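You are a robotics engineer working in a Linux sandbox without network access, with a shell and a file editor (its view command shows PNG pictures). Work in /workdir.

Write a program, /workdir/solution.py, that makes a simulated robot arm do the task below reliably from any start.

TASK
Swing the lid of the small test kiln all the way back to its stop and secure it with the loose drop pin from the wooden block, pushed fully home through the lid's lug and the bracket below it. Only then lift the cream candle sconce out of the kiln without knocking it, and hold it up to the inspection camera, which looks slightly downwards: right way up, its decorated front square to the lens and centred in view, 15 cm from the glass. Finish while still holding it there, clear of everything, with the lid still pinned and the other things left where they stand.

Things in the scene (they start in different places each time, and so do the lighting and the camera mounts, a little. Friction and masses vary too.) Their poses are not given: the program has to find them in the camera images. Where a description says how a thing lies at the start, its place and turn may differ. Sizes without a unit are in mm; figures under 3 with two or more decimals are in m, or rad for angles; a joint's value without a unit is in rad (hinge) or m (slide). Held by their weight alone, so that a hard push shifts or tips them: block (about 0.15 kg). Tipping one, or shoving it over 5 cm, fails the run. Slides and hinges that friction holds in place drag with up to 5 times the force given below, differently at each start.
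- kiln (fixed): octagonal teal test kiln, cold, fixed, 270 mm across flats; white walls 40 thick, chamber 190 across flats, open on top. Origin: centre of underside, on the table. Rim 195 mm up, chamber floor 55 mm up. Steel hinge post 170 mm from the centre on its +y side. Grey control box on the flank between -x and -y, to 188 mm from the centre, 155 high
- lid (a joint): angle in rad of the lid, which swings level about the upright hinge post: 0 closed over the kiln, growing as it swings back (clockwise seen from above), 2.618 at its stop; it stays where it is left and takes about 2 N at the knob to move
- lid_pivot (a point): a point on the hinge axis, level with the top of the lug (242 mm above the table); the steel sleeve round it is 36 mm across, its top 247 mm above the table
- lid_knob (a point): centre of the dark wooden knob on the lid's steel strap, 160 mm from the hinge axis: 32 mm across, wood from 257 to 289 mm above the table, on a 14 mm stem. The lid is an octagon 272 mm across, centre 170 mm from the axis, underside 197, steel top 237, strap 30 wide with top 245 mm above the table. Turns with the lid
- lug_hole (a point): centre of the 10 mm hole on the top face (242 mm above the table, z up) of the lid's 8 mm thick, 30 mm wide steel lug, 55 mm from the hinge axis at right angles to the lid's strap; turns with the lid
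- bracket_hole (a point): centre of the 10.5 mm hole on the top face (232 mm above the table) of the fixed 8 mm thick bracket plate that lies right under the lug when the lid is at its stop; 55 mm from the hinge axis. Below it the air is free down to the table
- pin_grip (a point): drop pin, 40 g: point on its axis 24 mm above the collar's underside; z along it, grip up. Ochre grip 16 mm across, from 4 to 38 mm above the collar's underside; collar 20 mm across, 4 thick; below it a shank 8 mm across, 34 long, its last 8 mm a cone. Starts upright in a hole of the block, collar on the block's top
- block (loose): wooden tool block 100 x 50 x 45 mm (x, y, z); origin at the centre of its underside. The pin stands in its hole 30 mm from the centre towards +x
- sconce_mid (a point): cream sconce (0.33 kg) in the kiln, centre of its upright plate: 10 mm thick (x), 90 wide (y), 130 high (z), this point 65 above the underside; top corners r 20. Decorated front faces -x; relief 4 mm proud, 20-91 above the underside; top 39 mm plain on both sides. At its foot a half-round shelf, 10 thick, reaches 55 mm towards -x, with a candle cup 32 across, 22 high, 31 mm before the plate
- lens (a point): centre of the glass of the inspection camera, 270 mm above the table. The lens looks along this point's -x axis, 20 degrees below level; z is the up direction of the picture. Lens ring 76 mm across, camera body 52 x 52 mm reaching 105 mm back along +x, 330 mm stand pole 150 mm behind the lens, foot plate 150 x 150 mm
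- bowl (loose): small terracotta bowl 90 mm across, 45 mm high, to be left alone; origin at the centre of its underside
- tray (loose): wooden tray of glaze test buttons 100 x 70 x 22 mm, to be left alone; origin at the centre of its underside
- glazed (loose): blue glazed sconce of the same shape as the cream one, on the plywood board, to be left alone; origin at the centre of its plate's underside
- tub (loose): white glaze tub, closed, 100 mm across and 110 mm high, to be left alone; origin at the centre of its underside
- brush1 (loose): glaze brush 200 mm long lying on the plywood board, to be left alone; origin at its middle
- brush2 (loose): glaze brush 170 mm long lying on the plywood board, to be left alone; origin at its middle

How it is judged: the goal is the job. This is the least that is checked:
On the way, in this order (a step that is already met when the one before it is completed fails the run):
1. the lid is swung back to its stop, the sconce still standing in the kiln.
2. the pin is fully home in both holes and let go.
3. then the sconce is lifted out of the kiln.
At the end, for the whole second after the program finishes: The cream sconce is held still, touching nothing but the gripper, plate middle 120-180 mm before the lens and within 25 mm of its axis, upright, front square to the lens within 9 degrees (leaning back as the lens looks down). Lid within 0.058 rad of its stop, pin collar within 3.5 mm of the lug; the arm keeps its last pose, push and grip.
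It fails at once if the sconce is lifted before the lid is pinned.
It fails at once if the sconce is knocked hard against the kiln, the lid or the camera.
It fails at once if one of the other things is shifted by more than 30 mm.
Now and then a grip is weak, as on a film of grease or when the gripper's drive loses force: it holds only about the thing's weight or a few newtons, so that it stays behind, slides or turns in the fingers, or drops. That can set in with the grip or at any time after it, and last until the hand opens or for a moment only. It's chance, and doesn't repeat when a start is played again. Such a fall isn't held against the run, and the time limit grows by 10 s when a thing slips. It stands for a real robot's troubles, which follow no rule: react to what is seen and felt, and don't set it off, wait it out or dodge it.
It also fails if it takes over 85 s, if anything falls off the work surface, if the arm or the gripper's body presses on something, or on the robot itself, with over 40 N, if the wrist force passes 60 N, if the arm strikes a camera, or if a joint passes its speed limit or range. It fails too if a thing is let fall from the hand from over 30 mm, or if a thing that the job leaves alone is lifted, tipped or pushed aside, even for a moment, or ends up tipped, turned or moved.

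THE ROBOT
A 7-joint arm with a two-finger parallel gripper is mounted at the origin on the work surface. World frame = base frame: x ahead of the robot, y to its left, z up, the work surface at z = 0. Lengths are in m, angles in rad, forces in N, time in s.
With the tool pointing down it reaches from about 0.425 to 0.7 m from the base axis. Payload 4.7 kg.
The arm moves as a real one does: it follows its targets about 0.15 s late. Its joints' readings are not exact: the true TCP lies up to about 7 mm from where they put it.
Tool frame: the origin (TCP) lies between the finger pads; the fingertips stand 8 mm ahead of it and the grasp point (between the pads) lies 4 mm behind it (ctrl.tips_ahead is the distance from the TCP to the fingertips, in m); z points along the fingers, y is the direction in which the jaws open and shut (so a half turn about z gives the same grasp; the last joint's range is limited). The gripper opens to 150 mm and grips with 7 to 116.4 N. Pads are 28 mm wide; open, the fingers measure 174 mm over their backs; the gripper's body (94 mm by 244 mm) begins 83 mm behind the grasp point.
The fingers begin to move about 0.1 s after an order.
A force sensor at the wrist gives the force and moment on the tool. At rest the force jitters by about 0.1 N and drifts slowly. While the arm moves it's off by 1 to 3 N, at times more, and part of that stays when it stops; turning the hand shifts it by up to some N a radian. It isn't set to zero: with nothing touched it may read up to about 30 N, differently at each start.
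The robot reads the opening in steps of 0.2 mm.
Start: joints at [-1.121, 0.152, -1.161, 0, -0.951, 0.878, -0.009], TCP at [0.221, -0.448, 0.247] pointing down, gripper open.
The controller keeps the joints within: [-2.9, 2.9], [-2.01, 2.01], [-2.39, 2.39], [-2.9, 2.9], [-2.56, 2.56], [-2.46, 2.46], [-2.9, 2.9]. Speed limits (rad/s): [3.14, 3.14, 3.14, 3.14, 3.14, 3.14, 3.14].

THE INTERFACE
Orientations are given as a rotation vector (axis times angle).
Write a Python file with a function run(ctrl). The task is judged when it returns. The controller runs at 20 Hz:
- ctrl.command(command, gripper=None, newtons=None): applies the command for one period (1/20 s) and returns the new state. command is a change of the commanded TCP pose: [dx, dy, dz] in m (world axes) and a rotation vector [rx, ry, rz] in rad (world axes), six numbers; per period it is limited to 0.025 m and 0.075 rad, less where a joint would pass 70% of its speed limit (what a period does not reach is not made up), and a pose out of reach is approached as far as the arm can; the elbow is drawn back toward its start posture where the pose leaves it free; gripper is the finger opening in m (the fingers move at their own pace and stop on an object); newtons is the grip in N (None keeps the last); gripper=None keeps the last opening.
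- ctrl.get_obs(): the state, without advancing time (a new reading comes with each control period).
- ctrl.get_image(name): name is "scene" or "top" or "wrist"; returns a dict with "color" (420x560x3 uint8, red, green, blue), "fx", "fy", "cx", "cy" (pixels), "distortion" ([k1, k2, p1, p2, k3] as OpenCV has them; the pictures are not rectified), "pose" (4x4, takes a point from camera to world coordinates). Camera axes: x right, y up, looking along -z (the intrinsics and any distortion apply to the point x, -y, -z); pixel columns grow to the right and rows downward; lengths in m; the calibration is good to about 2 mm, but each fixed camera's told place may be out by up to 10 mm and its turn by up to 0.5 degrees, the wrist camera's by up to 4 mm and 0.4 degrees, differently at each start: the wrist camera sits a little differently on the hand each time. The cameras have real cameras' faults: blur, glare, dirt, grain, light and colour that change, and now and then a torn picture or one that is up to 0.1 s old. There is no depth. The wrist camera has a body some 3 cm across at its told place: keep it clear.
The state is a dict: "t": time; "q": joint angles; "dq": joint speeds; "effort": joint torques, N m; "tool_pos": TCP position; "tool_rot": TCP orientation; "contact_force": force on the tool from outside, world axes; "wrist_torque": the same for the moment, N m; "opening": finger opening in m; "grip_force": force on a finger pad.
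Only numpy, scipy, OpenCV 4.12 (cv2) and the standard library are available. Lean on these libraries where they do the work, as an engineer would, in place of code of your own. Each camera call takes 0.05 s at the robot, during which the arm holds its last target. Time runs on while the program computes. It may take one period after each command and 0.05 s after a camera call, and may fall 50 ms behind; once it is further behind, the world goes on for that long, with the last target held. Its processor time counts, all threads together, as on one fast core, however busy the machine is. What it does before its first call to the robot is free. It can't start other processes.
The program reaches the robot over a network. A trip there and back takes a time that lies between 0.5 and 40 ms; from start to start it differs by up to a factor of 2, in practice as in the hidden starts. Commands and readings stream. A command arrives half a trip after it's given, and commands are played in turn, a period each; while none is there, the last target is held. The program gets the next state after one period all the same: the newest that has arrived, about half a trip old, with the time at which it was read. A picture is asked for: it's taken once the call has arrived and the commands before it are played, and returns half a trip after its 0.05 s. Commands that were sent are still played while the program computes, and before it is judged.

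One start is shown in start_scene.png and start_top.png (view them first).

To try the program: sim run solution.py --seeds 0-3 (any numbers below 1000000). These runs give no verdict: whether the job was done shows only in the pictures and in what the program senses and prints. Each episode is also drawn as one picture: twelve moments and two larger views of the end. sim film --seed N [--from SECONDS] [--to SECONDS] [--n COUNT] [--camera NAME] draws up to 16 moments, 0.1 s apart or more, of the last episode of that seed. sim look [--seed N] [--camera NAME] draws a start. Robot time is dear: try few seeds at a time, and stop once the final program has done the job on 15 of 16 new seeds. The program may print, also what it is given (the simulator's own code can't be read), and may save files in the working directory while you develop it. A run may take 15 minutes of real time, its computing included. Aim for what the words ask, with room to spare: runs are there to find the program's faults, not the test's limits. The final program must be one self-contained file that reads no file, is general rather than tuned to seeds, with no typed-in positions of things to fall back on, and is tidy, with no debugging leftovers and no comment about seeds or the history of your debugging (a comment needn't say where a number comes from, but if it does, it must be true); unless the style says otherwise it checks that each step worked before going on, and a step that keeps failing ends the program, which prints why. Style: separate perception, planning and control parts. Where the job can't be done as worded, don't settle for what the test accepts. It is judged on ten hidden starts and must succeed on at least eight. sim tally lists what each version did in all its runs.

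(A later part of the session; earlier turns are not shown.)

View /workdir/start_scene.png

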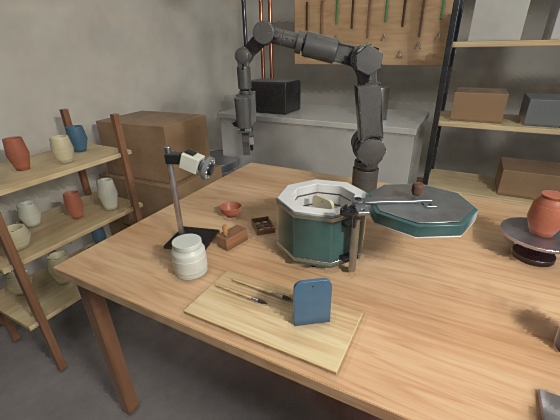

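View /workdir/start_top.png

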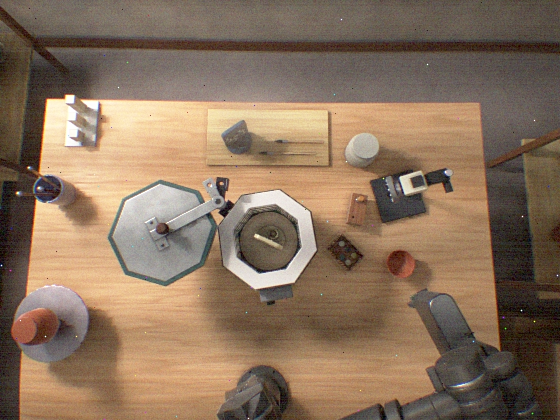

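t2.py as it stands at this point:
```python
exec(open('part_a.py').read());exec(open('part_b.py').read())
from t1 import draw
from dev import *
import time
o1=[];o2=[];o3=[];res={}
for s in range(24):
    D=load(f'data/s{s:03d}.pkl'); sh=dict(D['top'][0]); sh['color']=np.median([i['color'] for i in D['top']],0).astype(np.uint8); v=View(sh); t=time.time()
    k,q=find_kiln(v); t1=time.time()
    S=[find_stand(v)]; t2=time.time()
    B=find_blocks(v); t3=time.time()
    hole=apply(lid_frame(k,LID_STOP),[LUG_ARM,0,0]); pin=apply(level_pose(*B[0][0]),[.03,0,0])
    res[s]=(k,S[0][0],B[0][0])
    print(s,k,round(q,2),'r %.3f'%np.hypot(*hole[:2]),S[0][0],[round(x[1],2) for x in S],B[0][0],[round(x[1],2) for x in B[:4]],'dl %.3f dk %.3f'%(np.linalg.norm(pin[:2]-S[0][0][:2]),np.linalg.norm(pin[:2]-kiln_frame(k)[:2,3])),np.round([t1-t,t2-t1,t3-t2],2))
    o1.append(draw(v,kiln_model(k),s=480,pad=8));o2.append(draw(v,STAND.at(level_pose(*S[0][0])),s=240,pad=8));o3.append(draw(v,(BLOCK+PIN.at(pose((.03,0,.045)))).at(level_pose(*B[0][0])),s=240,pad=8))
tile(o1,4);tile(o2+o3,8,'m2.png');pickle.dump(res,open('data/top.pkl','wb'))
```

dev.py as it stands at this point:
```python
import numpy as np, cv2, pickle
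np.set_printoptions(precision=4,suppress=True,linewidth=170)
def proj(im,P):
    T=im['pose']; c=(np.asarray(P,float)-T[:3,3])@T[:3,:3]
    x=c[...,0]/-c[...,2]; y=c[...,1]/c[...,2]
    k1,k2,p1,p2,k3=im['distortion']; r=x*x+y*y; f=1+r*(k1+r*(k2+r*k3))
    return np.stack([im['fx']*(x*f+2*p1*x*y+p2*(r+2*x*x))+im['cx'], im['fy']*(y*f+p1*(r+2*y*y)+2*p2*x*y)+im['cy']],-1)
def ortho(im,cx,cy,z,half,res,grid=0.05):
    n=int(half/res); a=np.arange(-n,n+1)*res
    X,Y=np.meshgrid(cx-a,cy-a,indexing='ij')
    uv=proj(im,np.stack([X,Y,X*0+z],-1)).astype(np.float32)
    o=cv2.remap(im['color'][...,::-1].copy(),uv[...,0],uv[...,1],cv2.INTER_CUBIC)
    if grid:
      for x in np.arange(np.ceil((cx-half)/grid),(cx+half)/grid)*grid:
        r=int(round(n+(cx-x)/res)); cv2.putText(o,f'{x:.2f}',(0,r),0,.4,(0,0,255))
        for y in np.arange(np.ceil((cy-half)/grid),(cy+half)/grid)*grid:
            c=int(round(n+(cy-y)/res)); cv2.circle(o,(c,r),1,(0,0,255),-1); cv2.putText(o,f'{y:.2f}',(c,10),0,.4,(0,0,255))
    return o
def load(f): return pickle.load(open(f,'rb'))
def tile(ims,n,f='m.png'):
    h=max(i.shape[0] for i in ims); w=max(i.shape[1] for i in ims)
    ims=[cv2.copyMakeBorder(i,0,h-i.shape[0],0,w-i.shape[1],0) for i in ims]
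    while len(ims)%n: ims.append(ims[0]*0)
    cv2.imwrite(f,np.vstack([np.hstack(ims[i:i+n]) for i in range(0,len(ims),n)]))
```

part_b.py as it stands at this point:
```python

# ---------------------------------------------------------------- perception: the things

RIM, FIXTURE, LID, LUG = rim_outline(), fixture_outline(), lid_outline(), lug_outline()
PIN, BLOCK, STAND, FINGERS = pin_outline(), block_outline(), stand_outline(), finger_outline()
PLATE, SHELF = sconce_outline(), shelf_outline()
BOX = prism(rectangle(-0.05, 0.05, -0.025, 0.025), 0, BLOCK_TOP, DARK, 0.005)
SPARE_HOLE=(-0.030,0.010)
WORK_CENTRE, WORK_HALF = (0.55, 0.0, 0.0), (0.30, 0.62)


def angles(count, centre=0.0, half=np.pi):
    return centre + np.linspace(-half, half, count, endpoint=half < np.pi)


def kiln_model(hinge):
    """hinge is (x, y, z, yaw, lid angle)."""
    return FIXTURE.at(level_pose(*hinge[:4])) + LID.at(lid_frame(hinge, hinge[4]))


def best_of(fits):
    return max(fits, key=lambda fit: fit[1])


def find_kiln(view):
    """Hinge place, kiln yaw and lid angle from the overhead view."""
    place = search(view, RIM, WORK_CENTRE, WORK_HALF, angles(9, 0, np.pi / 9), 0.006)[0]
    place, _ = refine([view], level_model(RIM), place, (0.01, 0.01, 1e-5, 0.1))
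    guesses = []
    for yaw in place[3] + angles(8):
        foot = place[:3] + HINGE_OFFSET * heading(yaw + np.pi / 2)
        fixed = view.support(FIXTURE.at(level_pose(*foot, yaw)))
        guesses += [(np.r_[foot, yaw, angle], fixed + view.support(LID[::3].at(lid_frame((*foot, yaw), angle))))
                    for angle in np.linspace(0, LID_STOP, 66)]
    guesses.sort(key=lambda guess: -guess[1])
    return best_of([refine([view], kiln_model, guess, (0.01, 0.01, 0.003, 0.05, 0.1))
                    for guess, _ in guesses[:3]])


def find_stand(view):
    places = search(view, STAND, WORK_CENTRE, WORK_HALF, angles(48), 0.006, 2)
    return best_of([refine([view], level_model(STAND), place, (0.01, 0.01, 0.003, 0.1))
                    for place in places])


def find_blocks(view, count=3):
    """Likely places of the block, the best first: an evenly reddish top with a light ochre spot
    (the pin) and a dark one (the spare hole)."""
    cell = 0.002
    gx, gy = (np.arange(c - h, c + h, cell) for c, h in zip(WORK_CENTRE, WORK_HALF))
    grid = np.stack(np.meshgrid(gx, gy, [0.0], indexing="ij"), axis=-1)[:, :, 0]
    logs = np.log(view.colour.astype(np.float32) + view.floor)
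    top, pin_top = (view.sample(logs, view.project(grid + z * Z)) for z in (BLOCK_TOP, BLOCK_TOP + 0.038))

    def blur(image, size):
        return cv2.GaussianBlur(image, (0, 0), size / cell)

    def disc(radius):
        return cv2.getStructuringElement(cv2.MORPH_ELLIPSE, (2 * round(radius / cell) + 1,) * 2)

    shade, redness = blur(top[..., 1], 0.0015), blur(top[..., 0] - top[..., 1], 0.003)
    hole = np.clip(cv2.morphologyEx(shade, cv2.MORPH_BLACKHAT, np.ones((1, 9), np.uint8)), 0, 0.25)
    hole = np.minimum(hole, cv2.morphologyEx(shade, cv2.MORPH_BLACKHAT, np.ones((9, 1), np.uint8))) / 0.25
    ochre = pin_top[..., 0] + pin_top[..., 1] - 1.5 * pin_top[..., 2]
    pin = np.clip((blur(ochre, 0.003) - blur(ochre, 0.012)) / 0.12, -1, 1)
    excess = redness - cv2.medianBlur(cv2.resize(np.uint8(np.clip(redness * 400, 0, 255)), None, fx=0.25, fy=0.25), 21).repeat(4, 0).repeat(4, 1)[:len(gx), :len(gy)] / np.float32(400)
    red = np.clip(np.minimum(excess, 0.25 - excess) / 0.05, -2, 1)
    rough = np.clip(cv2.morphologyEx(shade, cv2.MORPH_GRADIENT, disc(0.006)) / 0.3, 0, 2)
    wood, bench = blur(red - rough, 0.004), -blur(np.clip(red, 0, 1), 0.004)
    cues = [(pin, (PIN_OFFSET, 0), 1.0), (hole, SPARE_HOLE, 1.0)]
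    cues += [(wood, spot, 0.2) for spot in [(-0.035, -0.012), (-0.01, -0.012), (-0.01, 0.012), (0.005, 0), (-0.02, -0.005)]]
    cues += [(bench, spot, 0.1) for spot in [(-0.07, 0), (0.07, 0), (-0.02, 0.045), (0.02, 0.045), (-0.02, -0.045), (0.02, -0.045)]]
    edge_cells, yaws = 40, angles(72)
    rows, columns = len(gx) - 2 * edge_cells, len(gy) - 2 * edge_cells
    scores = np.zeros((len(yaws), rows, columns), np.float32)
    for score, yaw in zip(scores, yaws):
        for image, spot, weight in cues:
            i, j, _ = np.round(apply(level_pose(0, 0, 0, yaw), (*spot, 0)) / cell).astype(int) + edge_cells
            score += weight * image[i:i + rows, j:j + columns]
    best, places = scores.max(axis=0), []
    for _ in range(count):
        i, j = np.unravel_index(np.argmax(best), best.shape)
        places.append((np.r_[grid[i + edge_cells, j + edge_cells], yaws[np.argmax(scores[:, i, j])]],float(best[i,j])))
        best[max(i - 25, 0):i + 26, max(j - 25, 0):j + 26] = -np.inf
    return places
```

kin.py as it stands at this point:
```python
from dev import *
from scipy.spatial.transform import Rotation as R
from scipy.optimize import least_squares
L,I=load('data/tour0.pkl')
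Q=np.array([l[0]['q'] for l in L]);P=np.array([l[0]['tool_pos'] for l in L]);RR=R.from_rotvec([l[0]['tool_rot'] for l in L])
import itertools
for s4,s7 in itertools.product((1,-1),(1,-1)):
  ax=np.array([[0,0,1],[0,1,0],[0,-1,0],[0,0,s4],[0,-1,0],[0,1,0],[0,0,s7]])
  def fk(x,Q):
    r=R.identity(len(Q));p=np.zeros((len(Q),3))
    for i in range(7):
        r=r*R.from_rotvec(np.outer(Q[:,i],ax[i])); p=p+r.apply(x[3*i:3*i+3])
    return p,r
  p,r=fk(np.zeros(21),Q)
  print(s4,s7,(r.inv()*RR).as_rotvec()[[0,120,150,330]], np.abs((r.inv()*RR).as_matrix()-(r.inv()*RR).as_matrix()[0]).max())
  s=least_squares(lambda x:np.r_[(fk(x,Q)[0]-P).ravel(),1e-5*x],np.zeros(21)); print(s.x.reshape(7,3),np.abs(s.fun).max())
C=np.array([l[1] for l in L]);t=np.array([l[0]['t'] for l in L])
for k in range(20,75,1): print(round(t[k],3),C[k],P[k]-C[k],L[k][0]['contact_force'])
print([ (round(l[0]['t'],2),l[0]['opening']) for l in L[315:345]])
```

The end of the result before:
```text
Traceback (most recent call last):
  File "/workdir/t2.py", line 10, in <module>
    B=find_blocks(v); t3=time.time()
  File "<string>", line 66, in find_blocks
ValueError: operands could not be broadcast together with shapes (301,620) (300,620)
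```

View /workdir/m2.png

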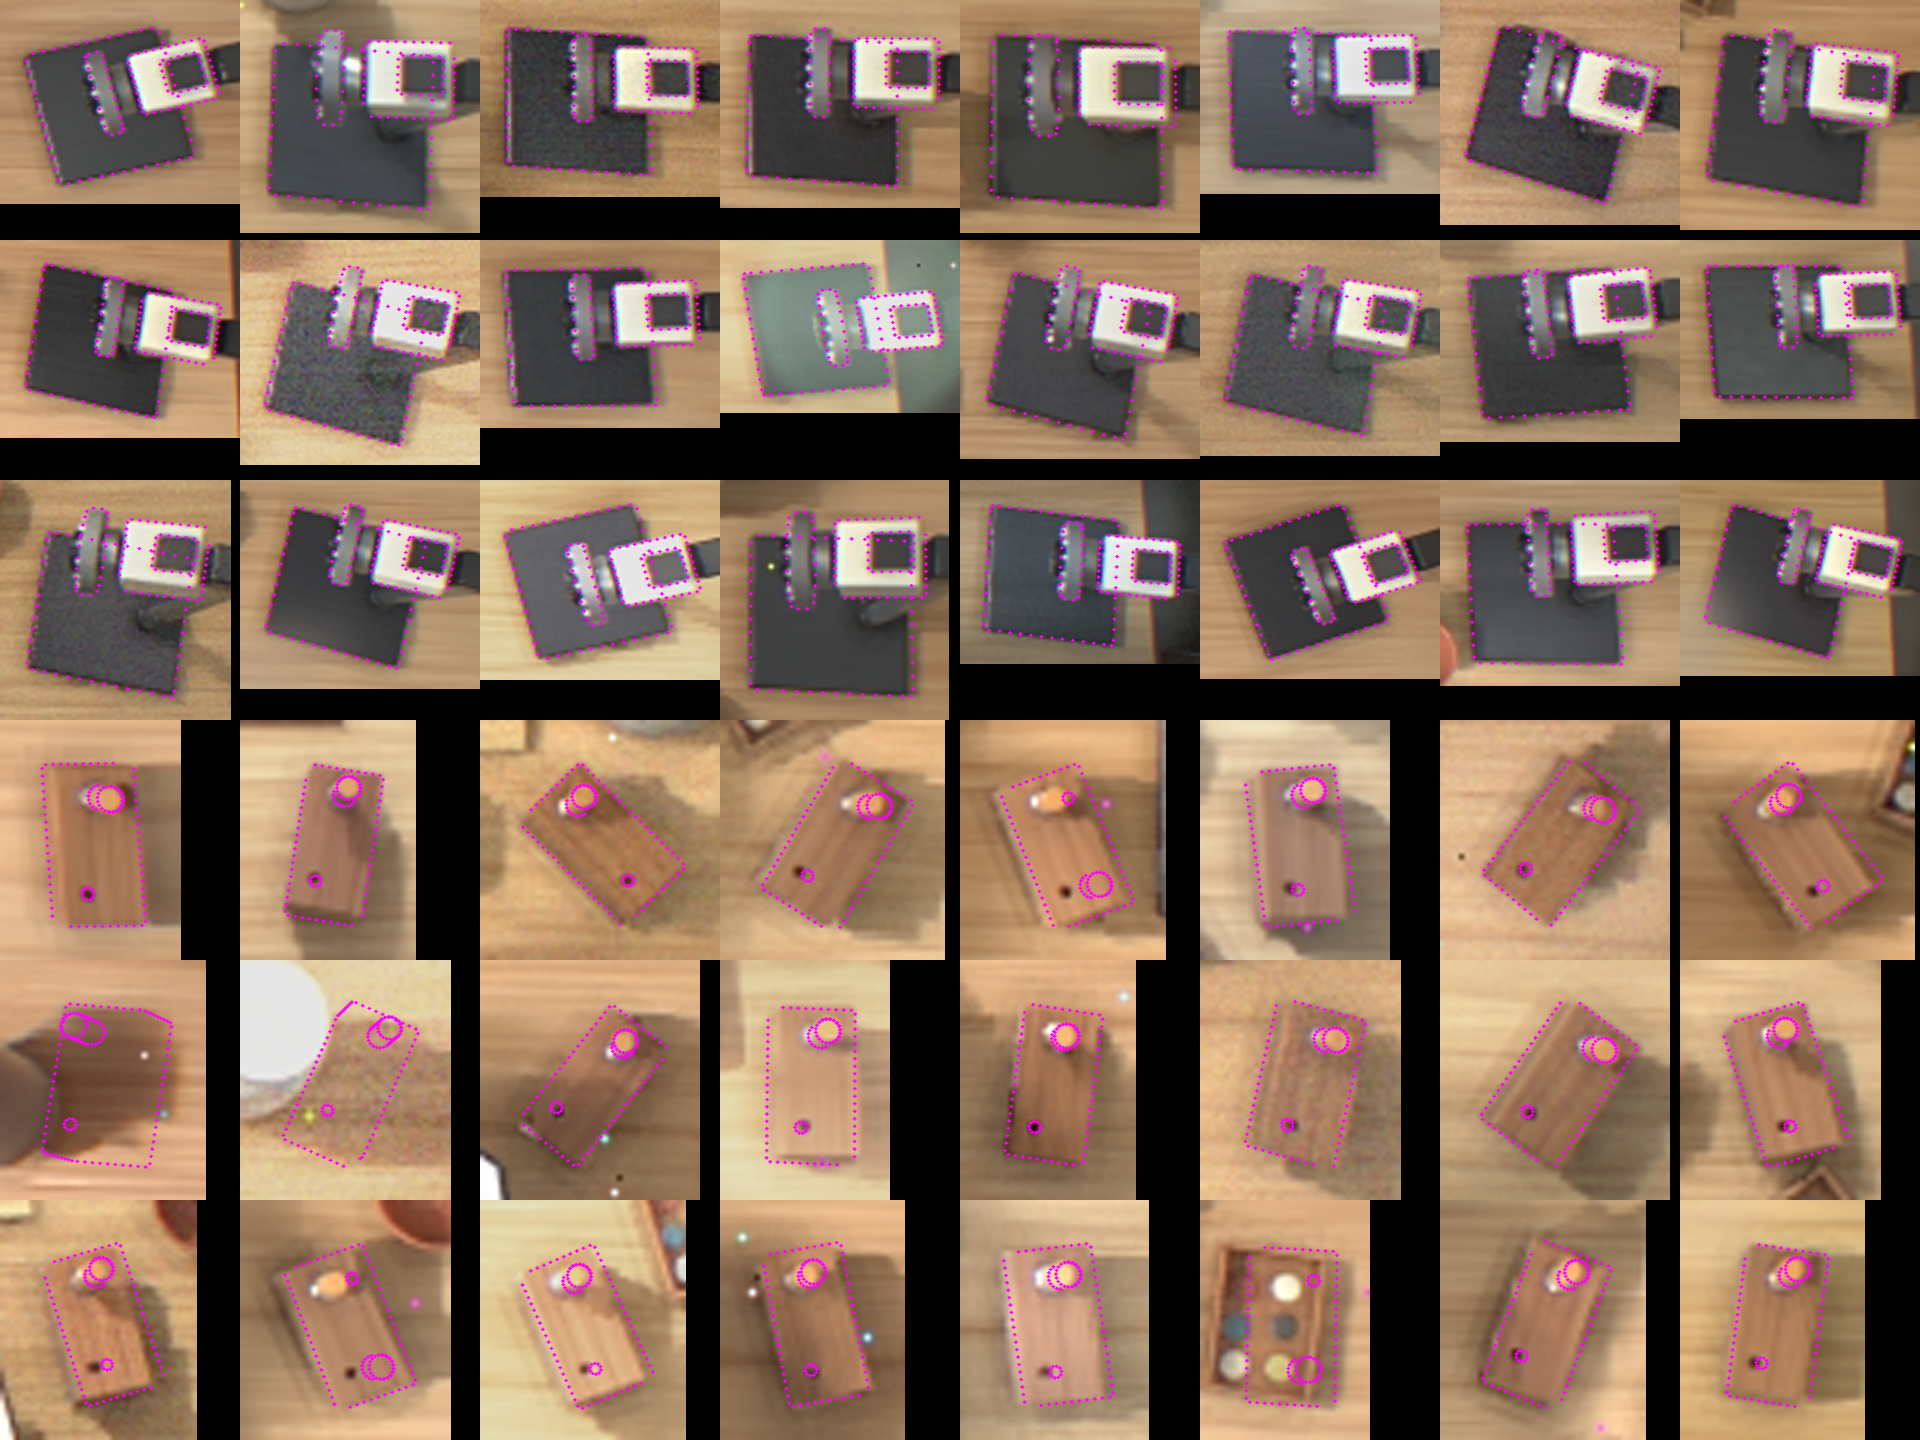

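```bash
cd /workdir; python3 - <<'E'
s=open('part_b.py').read()
i=s.index('    excess = '); j=s.index('\n',i)
s=s[:i]+'    excess = redness - cv2.medianBlur(np.uint8(np.clip(redness * 400, 0, 255)), 91) / np.float32(400)'+s[j:]
s=s.replace("np.arange(c - h, c + h, cell)","np.arange(c - h - 0.05, c + h + 0.05, cell)")
open('part_b.py','w').write(s)
E
python3 t2.py | cut -c1-3,95-
```

View /workdir/m2.png

```text
0 [78] [ 0.338  -0.364   0.     -0.0873] [2.73, 1.91, 1.75] dl 0.192 dk 0.490 [0.29 0.13 0.13]
1 [65] [ 0.614  -0.188   0.     -0.1745] [2.63, 2.35, 2.01] dl 0.203 dk 0.393 [0.28 0.13 0.11]
2 [75] [ 0.664  -0.272   0.      0.7854] [2.66, 2.19, 2.01] dl 0.280 dk 0.290 [0.3  0.12 0.11]
3 [68] [ 0.438  -0.34    0.     -0.5236] [2.74, 2.24, 1.95] dl 0.140 dk 0.452 [0.3  0.13 0.11]
4 [69] [ 0.48   -0.304   0.      0.1745] [2.64, 2.57, 1.95] dl 0.044 dk 0.422 [0.31 0.14 0.11]
5 [65] [ 0.548  -0.344   0.      0.0873] [2.69, 2.12, 2.03] dl 0.110 dk 0.378 [0.28 0.13 0.11]
6 [73] [ 0.36   -0.272   0.     -0.6109] [2.73, 2.22, 2.06] dl 0.163 dk 0.387 [0.29 0.12 0.11]
7 [7] [ 0.6    -0.284   0.      0.6981] [2.68, 1.97, 1.96] dl 0.162 dk 0.356 [0.27 0.12 0.1 ]
8 [76] [ 0.478  -0.34    0.     -0.2618] [2.7, 2.15, 2.12] dl 0.143 dk 0.452 [0.28 0.12 0.11]
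9 [72] [ 0.304  -0.318   0.     -0.1745] [2.51, 2.23, 2.2] dl 0.264 dk 0.350 [0.29 0.12 0.1 ]
10 .73] [ 0.596  -0.122   0.     -0.6981] [2.62, 2.13, 2.01] dl 0.342 dk 0.271 [0.28 0.12 0.1 ]
11 .69] [ 0.55   -0.33    0.     -0.0873] [2.68, 1.95, 1.84] dl 0.256 dk 0.451 [0.28 0.13 0.11]
12 66] [ 0.462  -0.152   0.     -0.0873] [2.69, 2.21, 2.16] dl 0.261 dk 0.236 [0.29 0.12 0.1 ]
13 .66] [ 0.4    -0.366   0.     -0.0873] [2.65, 2.0, 1.94] dl 0.160 dk 0.484 [0.28 0.12 0.1 ]
14 71] [ 0.36   -0.354   0.     -0.5236] [2.66, 2.09, 2.07] dl 0.208 dk 0.505 [0.29 0.13 0.11]
15 .6] [ 0.618  -0.28    0.      0.3491] [2.67, 2.07, 1.99] dl 0.244 dk 0.460 [0.28 0.13 0.11]
16 .69] [ 0.63   -0.264   0.      0.2618] [2.46, 2.33, 1.91] dl 0.159 dk 0.243 [0.29 0.14 0.11]
17 .74] [ 0.47   -0.268   0.      0.5236] [2.73, 2.07, 1.99] dl 0.178 dk 0.331 [0.29 0.13 0.11]
18 .75] [ 0.594  -0.244   0.      0.3491] [2.47, 2.24, 2.08] dl 0.247 dk 0.353 [0.28 0.13 0.12]
19 .68] [ 0.54   -0.164   0.      0.3491] [2.43, 1.99, 1.92] dl 0.202 dk 0.269 [0.3  0.14 0.12]
20 .72] [ 0.482  -0.298   0.      0.1745] [2.74, 2.04, 1.99] dl 0.250 dk 0.397 [0.29 0.13 0.11]
21 .78] [ 0.294  -0.34    0.     -0.6109] [2.62, 1.98, 1.98] dl 0.215 dk 0.497 [0.29 0.14 0.11]
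22 .72] [ 0.572  -0.292   0.     -0.3491] [2.74, 2.34, 2.02] dl 0.146 dk 0.343 [0.29 0.13 0.15]
23 .71] [ 0.614  -0.274   0.     -0.1745] [2.78, 1.88, 1.73] dl 0.280 dk 0.463 [0.28 0.12 0.11]
```

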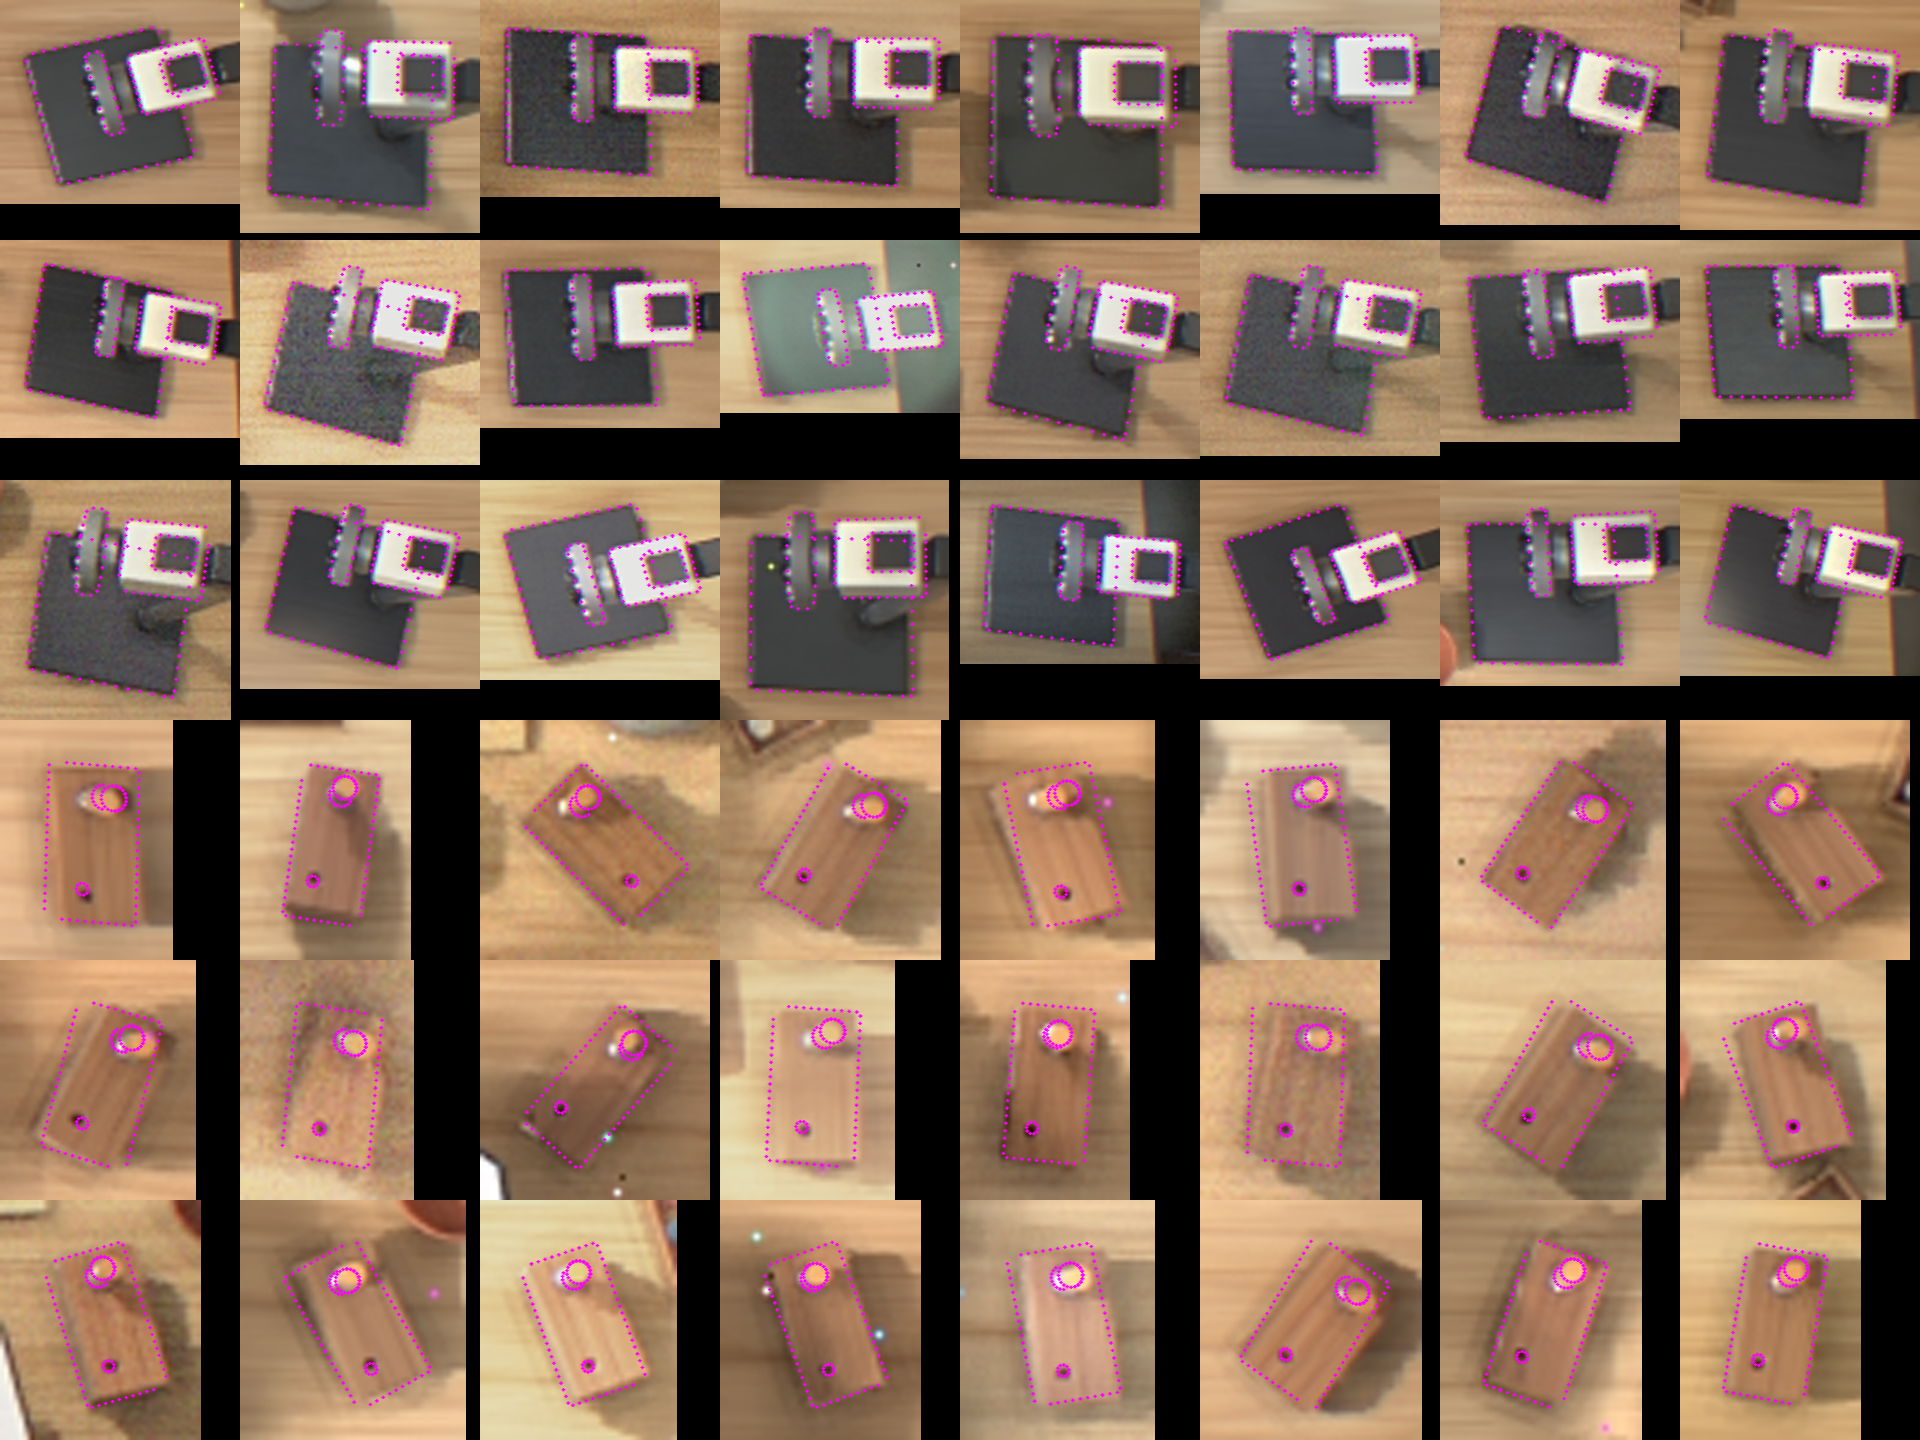

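```bash
cd /workdir; cat > part_c.py <<'E'

# ---------------------------------------------------------------- planning

SHOULDER = np.array([0.0, 0.0, 0.241])
UPPER_ARM, FOREARM, HAND_LENGTH = 0.3416, 0.4872, 0.354
REACH_SPARE, ROLL_LIMIT = 0.015, 2.78
PERIOD = 0.05
TRANSIT_GAP = 0.025


def hand_pose(grasp_point, yaw, tilt=0.0):
    """Hand pointing down, camera side towards yaw, fingertips tilted towards that side."""
    down = np.c_[-heading(yaw), heading(yaw + np.pi / 2), -Z]
    return pose(grasp_point, down @ turn(-tilt * Y)) @ pose(GRASP_BEHIND_TCP * Z)


def wrist_roll(frames):
    """About where the last joint stands for these hand poses, and the reach left over."""
    axis = frames[..., :3, 2]
    offset = frames[..., :3, 3] - HAND_LENGTH * axis - SHOULDER
    distance = np.linalg.norm(offset, axis=-1)
    cosine = (distance ** 2 + FOREARM ** 2 - UPPER_ARM ** 2) / (2 * distance * FOREARM)
    bend = np.arccos(np.clip(cosine, -1, 1))[..., None]
    sideways = unit(np.cross(Z, offset))
    forearm = unit(offset) * np.cos(bend) + np.cross(sideways, unit(offset)) * np.sin(bend)
    pitch_axis = np.cross(forearm, axis)
    roll = np.arctan2(np.sum(pitch_axis * frames[..., :3, 0], axis=-1),
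                      np.sum(pitch_axis * frames[..., :3, 1], axis=-1))
    return roll, UPPER_ARM + FOREARM - distance


def reachable(frames):
    roll, spare = wrist_roll(frames)
    return (np.abs(roll) < ROLL_LIMIT) & (spare > REACH_SPARE) & (spare < 0.48)


def box_points(low, high, step):
    axes = [np.linspace(a, b, int(np.ceil((b - a) / step)) + 1) for a, b in zip(low, high)]
    points = np.stack(np.meshgrid(*axes), axis=-1).reshape(-1, 3)
    return points[np.any(np.isclose(points, low) | np.isclose(points, high), axis=1)]


HAND_BODY = np.vstack([box_points((-0.047, -0.122, -0.21), (0.047, 0.122, -0.087), 0.045),
                       box_points((-0.095, -0.018, -0.215), (-0.060, 0.018, -0.175), 0.04),
                       box_points((-0.065, -0.018, -0.16), (-0.064, 0.018, -0.085), 0.04),
                       *[np.c_[arc(0.05, count=6), np.full(6, z)] for z in (-0.25, -0.30, -0.35)]])
SCONCE_BODY = np.vstack([box_points((-0.005, -0.045, 0), (0.005, 0.045, PLATE_HEIGHT), 0.045),
                         np.c_[arc(0.045, (-0.01, 0), np.pi / 2, 1.5 * np.pi, 5), np.zeros(5)]])
PIN_BODY = np.array([[0, 0, -PIN_SHANK], [0, 0, 0]])


def finger_points(opening):
    side = opening / 2
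    return np.array([(x, sign * (side + thick), z) for x in (-0.014, 0.014) for sign in (1, -1)
                     for thick, z in ((0.012, 0.008), (0.012, -0.022), (0.022, -0.05), (0.03, -0.08))])


class Obstacles:
    """The tall things on the bench as boxes and upright cylinders."""

    def __init__(self, hinge, stand, clutter_top=0.11):
        kiln, lid, base = kiln_frame(hinge), lid_frame(hinge, hinge[4]), level_pose(*stand)
        self.clutter_top = clutter_top
        self.cylinders = [(kiln[:2, 3], 0.147, RIM_TOP), (apply(lid, HINGE_OFFSET * Y)[:2], 0.148, 0.246),
                          (apply(lid, KNOB_ARM * Y)[:2], KNOB_RADIUS, 0.289), (hinge[:2], 0.02, 0.25),
                          (apply(lid, LUG_ARM * X)[:2], 0.025, 0.28), (apply(base, 0.15 * X)[:2], 0.05, 0.335)]
        self.boxes = [(lens_frame(stand) @ pose(0.011 * X), (0.012, 0.038, 0.038)),
                      (lens_frame(stand) @ pose(0.075 * X), (0.055, 0.028, 0.028)),
                      (kiln @ level_pose(0, 0, 0, -0.75 * np.pi) @ pose((0.16, 0, 0.075)), (0.03, 0.045, 0.08))]

    def distance(self, points):
        gaps = []
        for centre, radius, top in self.cylinders:
            side = np.hypot(points[..., 0] - centre[0], points[..., 1] - centre[1]) - radius
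            above = points[..., 2] - top
            gaps.append(np.where((side > 0) & (above > 0), np.hypot(side, above), np.maximum(side, above)))
        for frame, half in self.boxes:
            beyond = np.abs((points - frame[:3, 3]) @ frame[:3, :3]) - half
            gaps.append(np.linalg.norm(np.maximum(beyond, 0), axis=-1) + np.minimum(beyond.max(axis=-1), 0))
        return np.min(gaps, axis=0)

    def gap(self, frames, extra=np.zeros((0, 3)), low=False):
        """Least distance from the hand's body and the extra tool-frame points, for each pose.

        Unless low is set, the hand's body also keeps above the small things on the bench."""
        frames = np.asarray(frames).reshape(-1, 4, 4)
        points = np.vstack([HAND_BODY, extra]) @ frames[:, :3, :3].transpose(0, 2, 1) + frames[:, None, :3, 3]
        floor = points[:, :len(HAND_BODY), 2].min(axis=1) - (0.0 if low else self.clutter_top - 0.01)
        return np.minimum(self.distance(points).min(axis=1), floor)


def to_track(frame):
    """A pose as position, yaw and lean; blending these keeps the last joint within its range."""
    lean = Rotation.align_vectors([frame[:3, 2]], [-Z])[0]
    bearing = azimuth(frame[:3, 3] - HAND_LENGTH * frame[:3, 2])
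    yaw = bearing + wrap(azimuth(lean.inv().apply(-frame[:3, 0])) - bearing)
    return np.r_[frame[:3, 3], yaw, lean.as_rotvec()[:2]]


def trajectory(waypoints, speed, spin=1.25, ramp=0.4):
    """One pose per control period through the waypoints, with rounded corners and soft ends."""
    track = np.array([to_track(frame) for frame in waypoints])
    legs = np.diff(track, axis=0)
    spans = np.maximum(np.linalg.norm(legs[:, :3], axis=1) / speed, np.linalg.norm(legs[:, 3:], axis=1) / spin)
    times = np.r_[0, np.cumsum(spans + 1e-6)]
    window = np.hanning(round(ramp / PERIOD) + 3)[1:-1]
    clock = np.arange(1 - len(window), np.ceil(times[-1] / PERIOD) + len(window)) * PERIOD
    track = np.array([np.convolve(np.interp(clock, times, column), window / window.sum(), "valid")
                      for column in track.T]).T[1:]
    rotations = (Rotation.from_rotvec(np.c_[track[:, 4:], np.zeros(len(track))])
                 * Rotation.from_rotvec(np.outer(track[:, 3], Z)))
    frames = np.tile(np.eye(4), (len(track), 1, 1))
    frames[:, :3, :3], frames[:, :3, 3] = rotations.as_matrix() @ np.diag([-1.0, 1.0, -1.0]), track[:, :3]
    return frames


def raised(frame, height, direction):
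    """The pose moved along direction up to height, and towards the base if reach needs it."""
    frame = shifted(frame, direction * max(height - frame[2, 3], 0) / direction[2])
    while wrist_roll(frame)[1] < REACH_SPARE + 0.005 and np.hypot(*frame[:2, 3]) > 0.3:
        frame = shifted(frame, -0.01 * heading(azimuth(frame[:3, 3])))
    return frame


def route(start, goal, obstacles, extra, speed, ramp=0.4):
    """The quickest of some ways from start to goal that keeps clear of the obstacles."""
    ways = [[start, goal]]
    for height in (0.20, 0.27, 0.33, 0.38, 0.43):
        for slanted in (False, True):
            up, over = (raised(frame, height, -frame[:3, 2] if slanted else Z) for frame in (start, goal))
            inner = [shifted(frame, -0.10 * heading(azimuth(frame[:3, 3]))) for frame in (up, over)]
            ways += [[start, up, goal], [start, over, goal], [start, up, over, goal], [start, up, *inner, over, goal]]

    def length(way):
        return sum(np.linalg.norm(b[:3, 3] - a[:3, 3]) for a, b in zip(way, way[1:]))

    ends = obstacles.gap([start, goal], extra)
    best, best_margin = None, -0.012
    for _, way in sorted({round(length(way), 4): way for way in ways}.items()):
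        frames = trajectory(way, speed, ramp=ramp)
        roll, spare = wrist_roll(frames)
        if np.abs(roll).max() > ROLL_LIMIT + 0.08 or spare.min() < REACH_SPARE / 3:
            continue
        checked = frames[::2]
        away = np.linalg.norm(checked[:, None, :3, 3] - [start[:3, 3], goal[:3, 3]], axis=-1)
        wanted = np.minimum(TRANSIT_GAP, (ends - 0.002 + 0.15 * away).min(axis=1))
        lowest = (checked[:, 2, :3] @ extra.T).min(axis=1) + checked[:, 2, 3]
        over_clutter = np.where(away[:, 0] * away[:, 1] > 0, 1, 1) * (lowest - obstacles.clutter_top - 0.01)
        near_end = np.linalg.norm(checked[:, None, :2, 3] - [start[:2, 3], goal[:2, 3]], axis=-1).min(axis=1) < 0.10
        margin = np.minimum(obstacles.gap(checked, extra) - wanted, np.where(near_end, 1, over_clutter)).min()
        if margin >= 0:
            return frames
        if margin > best_margin:
            best, best_margin = frames, margin
    if best is None:
        raise StepFailed("no clear way for the arm")
    return best


def choose(options, costs, obstacles, extra=np.zeros((0, 3)), wanted=TRANSIT_GAP, low=False):
    """Index of the cheapest option (a few hand poses) that is reachable and keeps its distance."""
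    options, best, best_cost = np.asarray(options), None, np.inf
    options = options.reshape(len(options), -1, 4, 4)
    costs = np.where(reachable(options).all(axis=1), costs, np.inf)
    for index in np.argsort(costs):
        if costs[index] >= best_cost:
            break
        gap = obstacles.gap(options[index], extra, low).min()
        cost = costs[index] + 150 * max(wanted - gap, 0)
        if gap > 0.002 and cost < best_cost:
            best, best_cost = index, cost
    if best is None:
        raise StepFailed("no reachable and clear pose for the hand")
    return best


def viewpoint(point, distance, mount, obstacles, extra, yaw, tilt=0.0):
    """A hand pose near yaw and tilt whose camera has point in the free upper part of its picture."""
    sight = unit(mount[:3, :3] @ [0, 0.25, -1])
    options, costs = [], []
    for turned in angles(16):
        for tilted in tilt + np.array([0, 0.12, 0.24, 0.36, -0.12, -0.24]):
            for back in (0, 0.04, 0.08):
                frame = hand_pose((0, 0, 0), yaw + turned, tilted)
                options.append(shifted(frame, point - apply(frame, mount[:3, 3] + (distance + back) * sight)))
                costs.append(abs(turned) + 2 * abs(tilted - tilt) + 10 * back)
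    return options[choose(options, costs, obstacles, extra)]


# ---------------------------------------------------------------- control

class Arm:
    """Streams hand poses to the controller and watches the force at the wrist."""

    def __init__(self, ctrl):
        self.ctrl = ctrl
        self.state = ctrl.get_obs()
        self.target = self.frame
        self.forces = [np.array(self.state["contact_force"])]
        self.zero = self.forces[0]
        self.opening = self.state["opening"]
        self.newtons = None

    @property
    def frame(self):
        return pose(self.state["tool_pos"], turn(self.state["tool_rot"]))

    @property
    def force(self):
        return self.forces[-1] - self.zero

    def step(self, target=None, trim=0.0):
        """One period towards target; trim is added to the command without moving the target."""
        target = self.target if target is None else target
        change = np.r_[target[:3, 3] - self.target[:3, 3], turn_between(self.target, target)]
        self.state = self.ctrl.command(change + trim, gripper=self.opening, newtons=self.newtons)
        self.target = target
        self.forces = self.forces[-9:] + [np.array(self.state["contact_force"])]

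    def wait(self, seconds):
        for _ in range(round(seconds / PERIOD)):
            self.step()

    def tare(self):
        self.zero = np.mean(self.forces[-3:], axis=0)

    def adopt_pose(self):
        """Take the pose the resting arm has as the one it was told."""
        self.step()
        self.target = self.frame

    def settle(self, tolerance=0.002):
        """Wait for rest at the target, making up for motion that the controller left out."""
        resting = 0
        for _ in range(50):
            before = self.frame
            self.step()
            frame = self.frame
            error = np.r_[self.target[:3, 3] - frame[:3, 3], turn_between(frame, self.target)]
            moved = np.linalg.norm(frame[:3, 3] - before[:3, 3]) + 0.2 * np.linalg.norm(turn_between(before, frame))
            resting = resting + 1 if moved < 0.0005 else 0
            if resting >= 2 and np.linalg.norm(error[:3]) < tolerance and np.linalg.norm(error[3:]) < 0.01:
                return
            if resting >= 5:
                parts = int(max(np.linalg.norm(error[:3]) / 0.005, np.linalg.norm(error[3:]) / 0.02)) + 1
                for _ in range(parts):
                    self.step(trim=error / parts)
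                resting = 0
        if np.linalg.norm(error[:3]) > 0.008 or np.linalg.norm(error[3:]) > 0.05:
            raise StepFailed("the arm does not reach its pose")

    def follow(self, frames, limit=30.0, watch=None):
        """Run a trajectory. Stops and gives way on a force over limit; returns whether it got through."""
        for frame in frames:
            self.step(frame)
            if np.linalg.norm(self.force) > limit:
                self.give_way()
                return False
            if watch is not None:
                watch()
        return True

    def give_way(self):
        """Take back the lead that the target has on the arm."""
        self.glide(shifted(self.frame, 0.001 * unit(self.force)), 0.4, ramp=0.0)
        self.wait(0.2)

    def glide(self, goal, speed, ramp=0.3):
        for frame in trajectory([self.target, goal], speed, ramp=ramp):
            self.step(frame)

    def line(self, goal, speed, limit, watch=None):
        return self.follow(trajectory([self.target, goal], speed, ramp=0.3), limit, watch)

    def fingers(self, opening, newtons=None):
        """Move the fingers and wait until they stop; returns the opening they reach."""
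        self.opening, self.newtons = opening, newtons
        self.wait(0.2)
        for _ in range(30):
            before = self.state["opening"]
            self.wait(0.1)
            if abs(self.state["opening"] - before) < 0.0005:
                break
        return self.state["opening"]
E
cat > harness.py <<'E'

class _Rec:
    def __init__(s,c): s.c=c; s.L=[]; s.I=[]; s.tips_ahead=c.tips_ahead
    def command(s,d,gripper=None,newtons=None):
        o=s.c.command(d,gripper=gripper,newtons=newtons); s.L.append((o,np.array(d),gripper,newtons)); return o
    def get_obs(s): return s.c.get_obs()
    def get_image(s,n):
        i=s.c.get_image(n); s.I.append((n,s.c.get_obs(),i)); return i
_run=run
NOTES=[]
def run(ctrl):
    import pickle,hashlib,traceback
    np.set_printoptions(precision=4,suppress=True,linewidth=170)
    r=_Rec(ctrl)
    try: _run(r)
    except Exception: print(traceback.format_exc())
    h=hashlib.md5(r.I[0][2]['pose'].tobytes()).hexdigest()[:6]
    print('LOG',h,'t=%.1f'%ctrl.get_obs()['t'])
    pickle.dump((r.L,r.I,NOTES),open(f'/workdir/data/r_{h}.pkl','wb'))
E
cat > go.sh <<'E'
#!/bin/bash
# go.sh program seeds
sim run $1 --seeds $2 > run.log 2>&1; python3 - <<'P'
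import re,os
t=open('/workdir/run.log').read()
for blk in re.split(r'(?m)^(?=seed \d+:)',t):
    m=re.match(r'seed (\d+):',blk); h=re.search(r'LOG (\w+)',blk)
    if m and h: os.rename(f'/workdir/data/r_{h[1]}.pkl',f'/workdir/data/run{int(m[1]):03d}.pkl')
P
cat run.log
E
chmod +x go.sh
cat > spin.py <<'E'
def run(ctrl):
    arm=Arm(ctrl)
    shots=[ctrl.get_image('top') for _ in range(3)]
    v=View(dict(shots[0],color=np.median([s['color'] for s in shots],0).astype(np.uint8)))
    hinge,_=find_kiln(v); stand,_=find_stand(v); block=find_blocks(v)[0][0]
    arm.adopt_pose(); arm.wait(.3); arm.adopt_pose()
    sh=ctrl.get_image('wrist'); arm.step(); mount=np.linalg.inv(arm.frame)@sh['pose']
    ob=Obstacles(hinge,stand); ex=finger_points(.15)
    def go(g):
        t=arm.state['t']; fr=route(arm.target,g,ob,ex,.45); arm.tare(); ok=arm.follow(fr); t1=arm.state['t']; arm.settle()
        print(ok,round(t,2),len(fr)/20,round(t1,2),round(arm.state['t'],2),g[:3,3],arm.frame[:3,3]-g[:3,3],wrist_roll(g),arm.state['q'])
        ctrl.get_image('wrist');ctrl.get_image('wrist')
    p=apply(lens_frame(stand),[.05,0,0]); go(viewpoint(p,.27,mount,ob,ex,azimuth(p),.12))
    p=apply(level_pose(*block),[0,0,.045]); go(viewpoint(p,.28,mount,ob,ex,azimuth(p)))
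    c=kiln_frame(hinge)[:3,3]; p=(c+hinge[:3])/2; p[2]=.345
    for a in (-2.4,-.8,.8,2.4): go(hand_pose(p,azimuth(p)+a))
E
cat part_a.py part_b.py part_c.py spin.py harness.py > p_spin.py
python3 - <<'E'
exec(open('part_a.py').read());exec(open('part_b.py').read());exec(open('part_c.py').read())
from dev import *
L,I=load('data/tour0.pkl')
F=np.array([pose(l[0]['tool_pos'],turn(l[0]['tool_rot'])) for l in L]);r,sp=wrist_roll(F);q=np.array([l[0]['q'][6] for l in L])
print(np.c_[r,q,sp][::20], len(HAND_BODY))
E
```

```text
[[-0.0003 -0.0093  0.2158]
 [-0.0049 -0.0156  0.265 ]
 [ 0.0146  0.004   0.3295]
 [ 0.0684  0.0585  0.2445]
 [ 0.1625  0.1552  0.0355]
 [ 0.305   0.3033  0.0166]
 [ 0.8487  0.8738  0.0381]
 [ 0.9789  0.9587  0.1214]
 [ 1.0004  0.9768  0.1393]
 [ 0.3681  0.3556  0.1959]
 [ 0.0045 -0.0056  0.1926]
 [ 0.0044 -0.0056  0.2491]
 [ 0.0068 -0.0033  0.1853]
 [ 0.0032 -0.0043  0.0714]
 [-0.4359 -0.4431  0.0572]
 [-1.5594 -1.5661  0.0188]
 [-1.6686 -1.6754  0.0142]
 [-0.6076 -0.6142  0.    ]
 [ 0.0022 -0.0042  0.    ]
 [ 0.0026 -0.0036  0.    ]] 134
```

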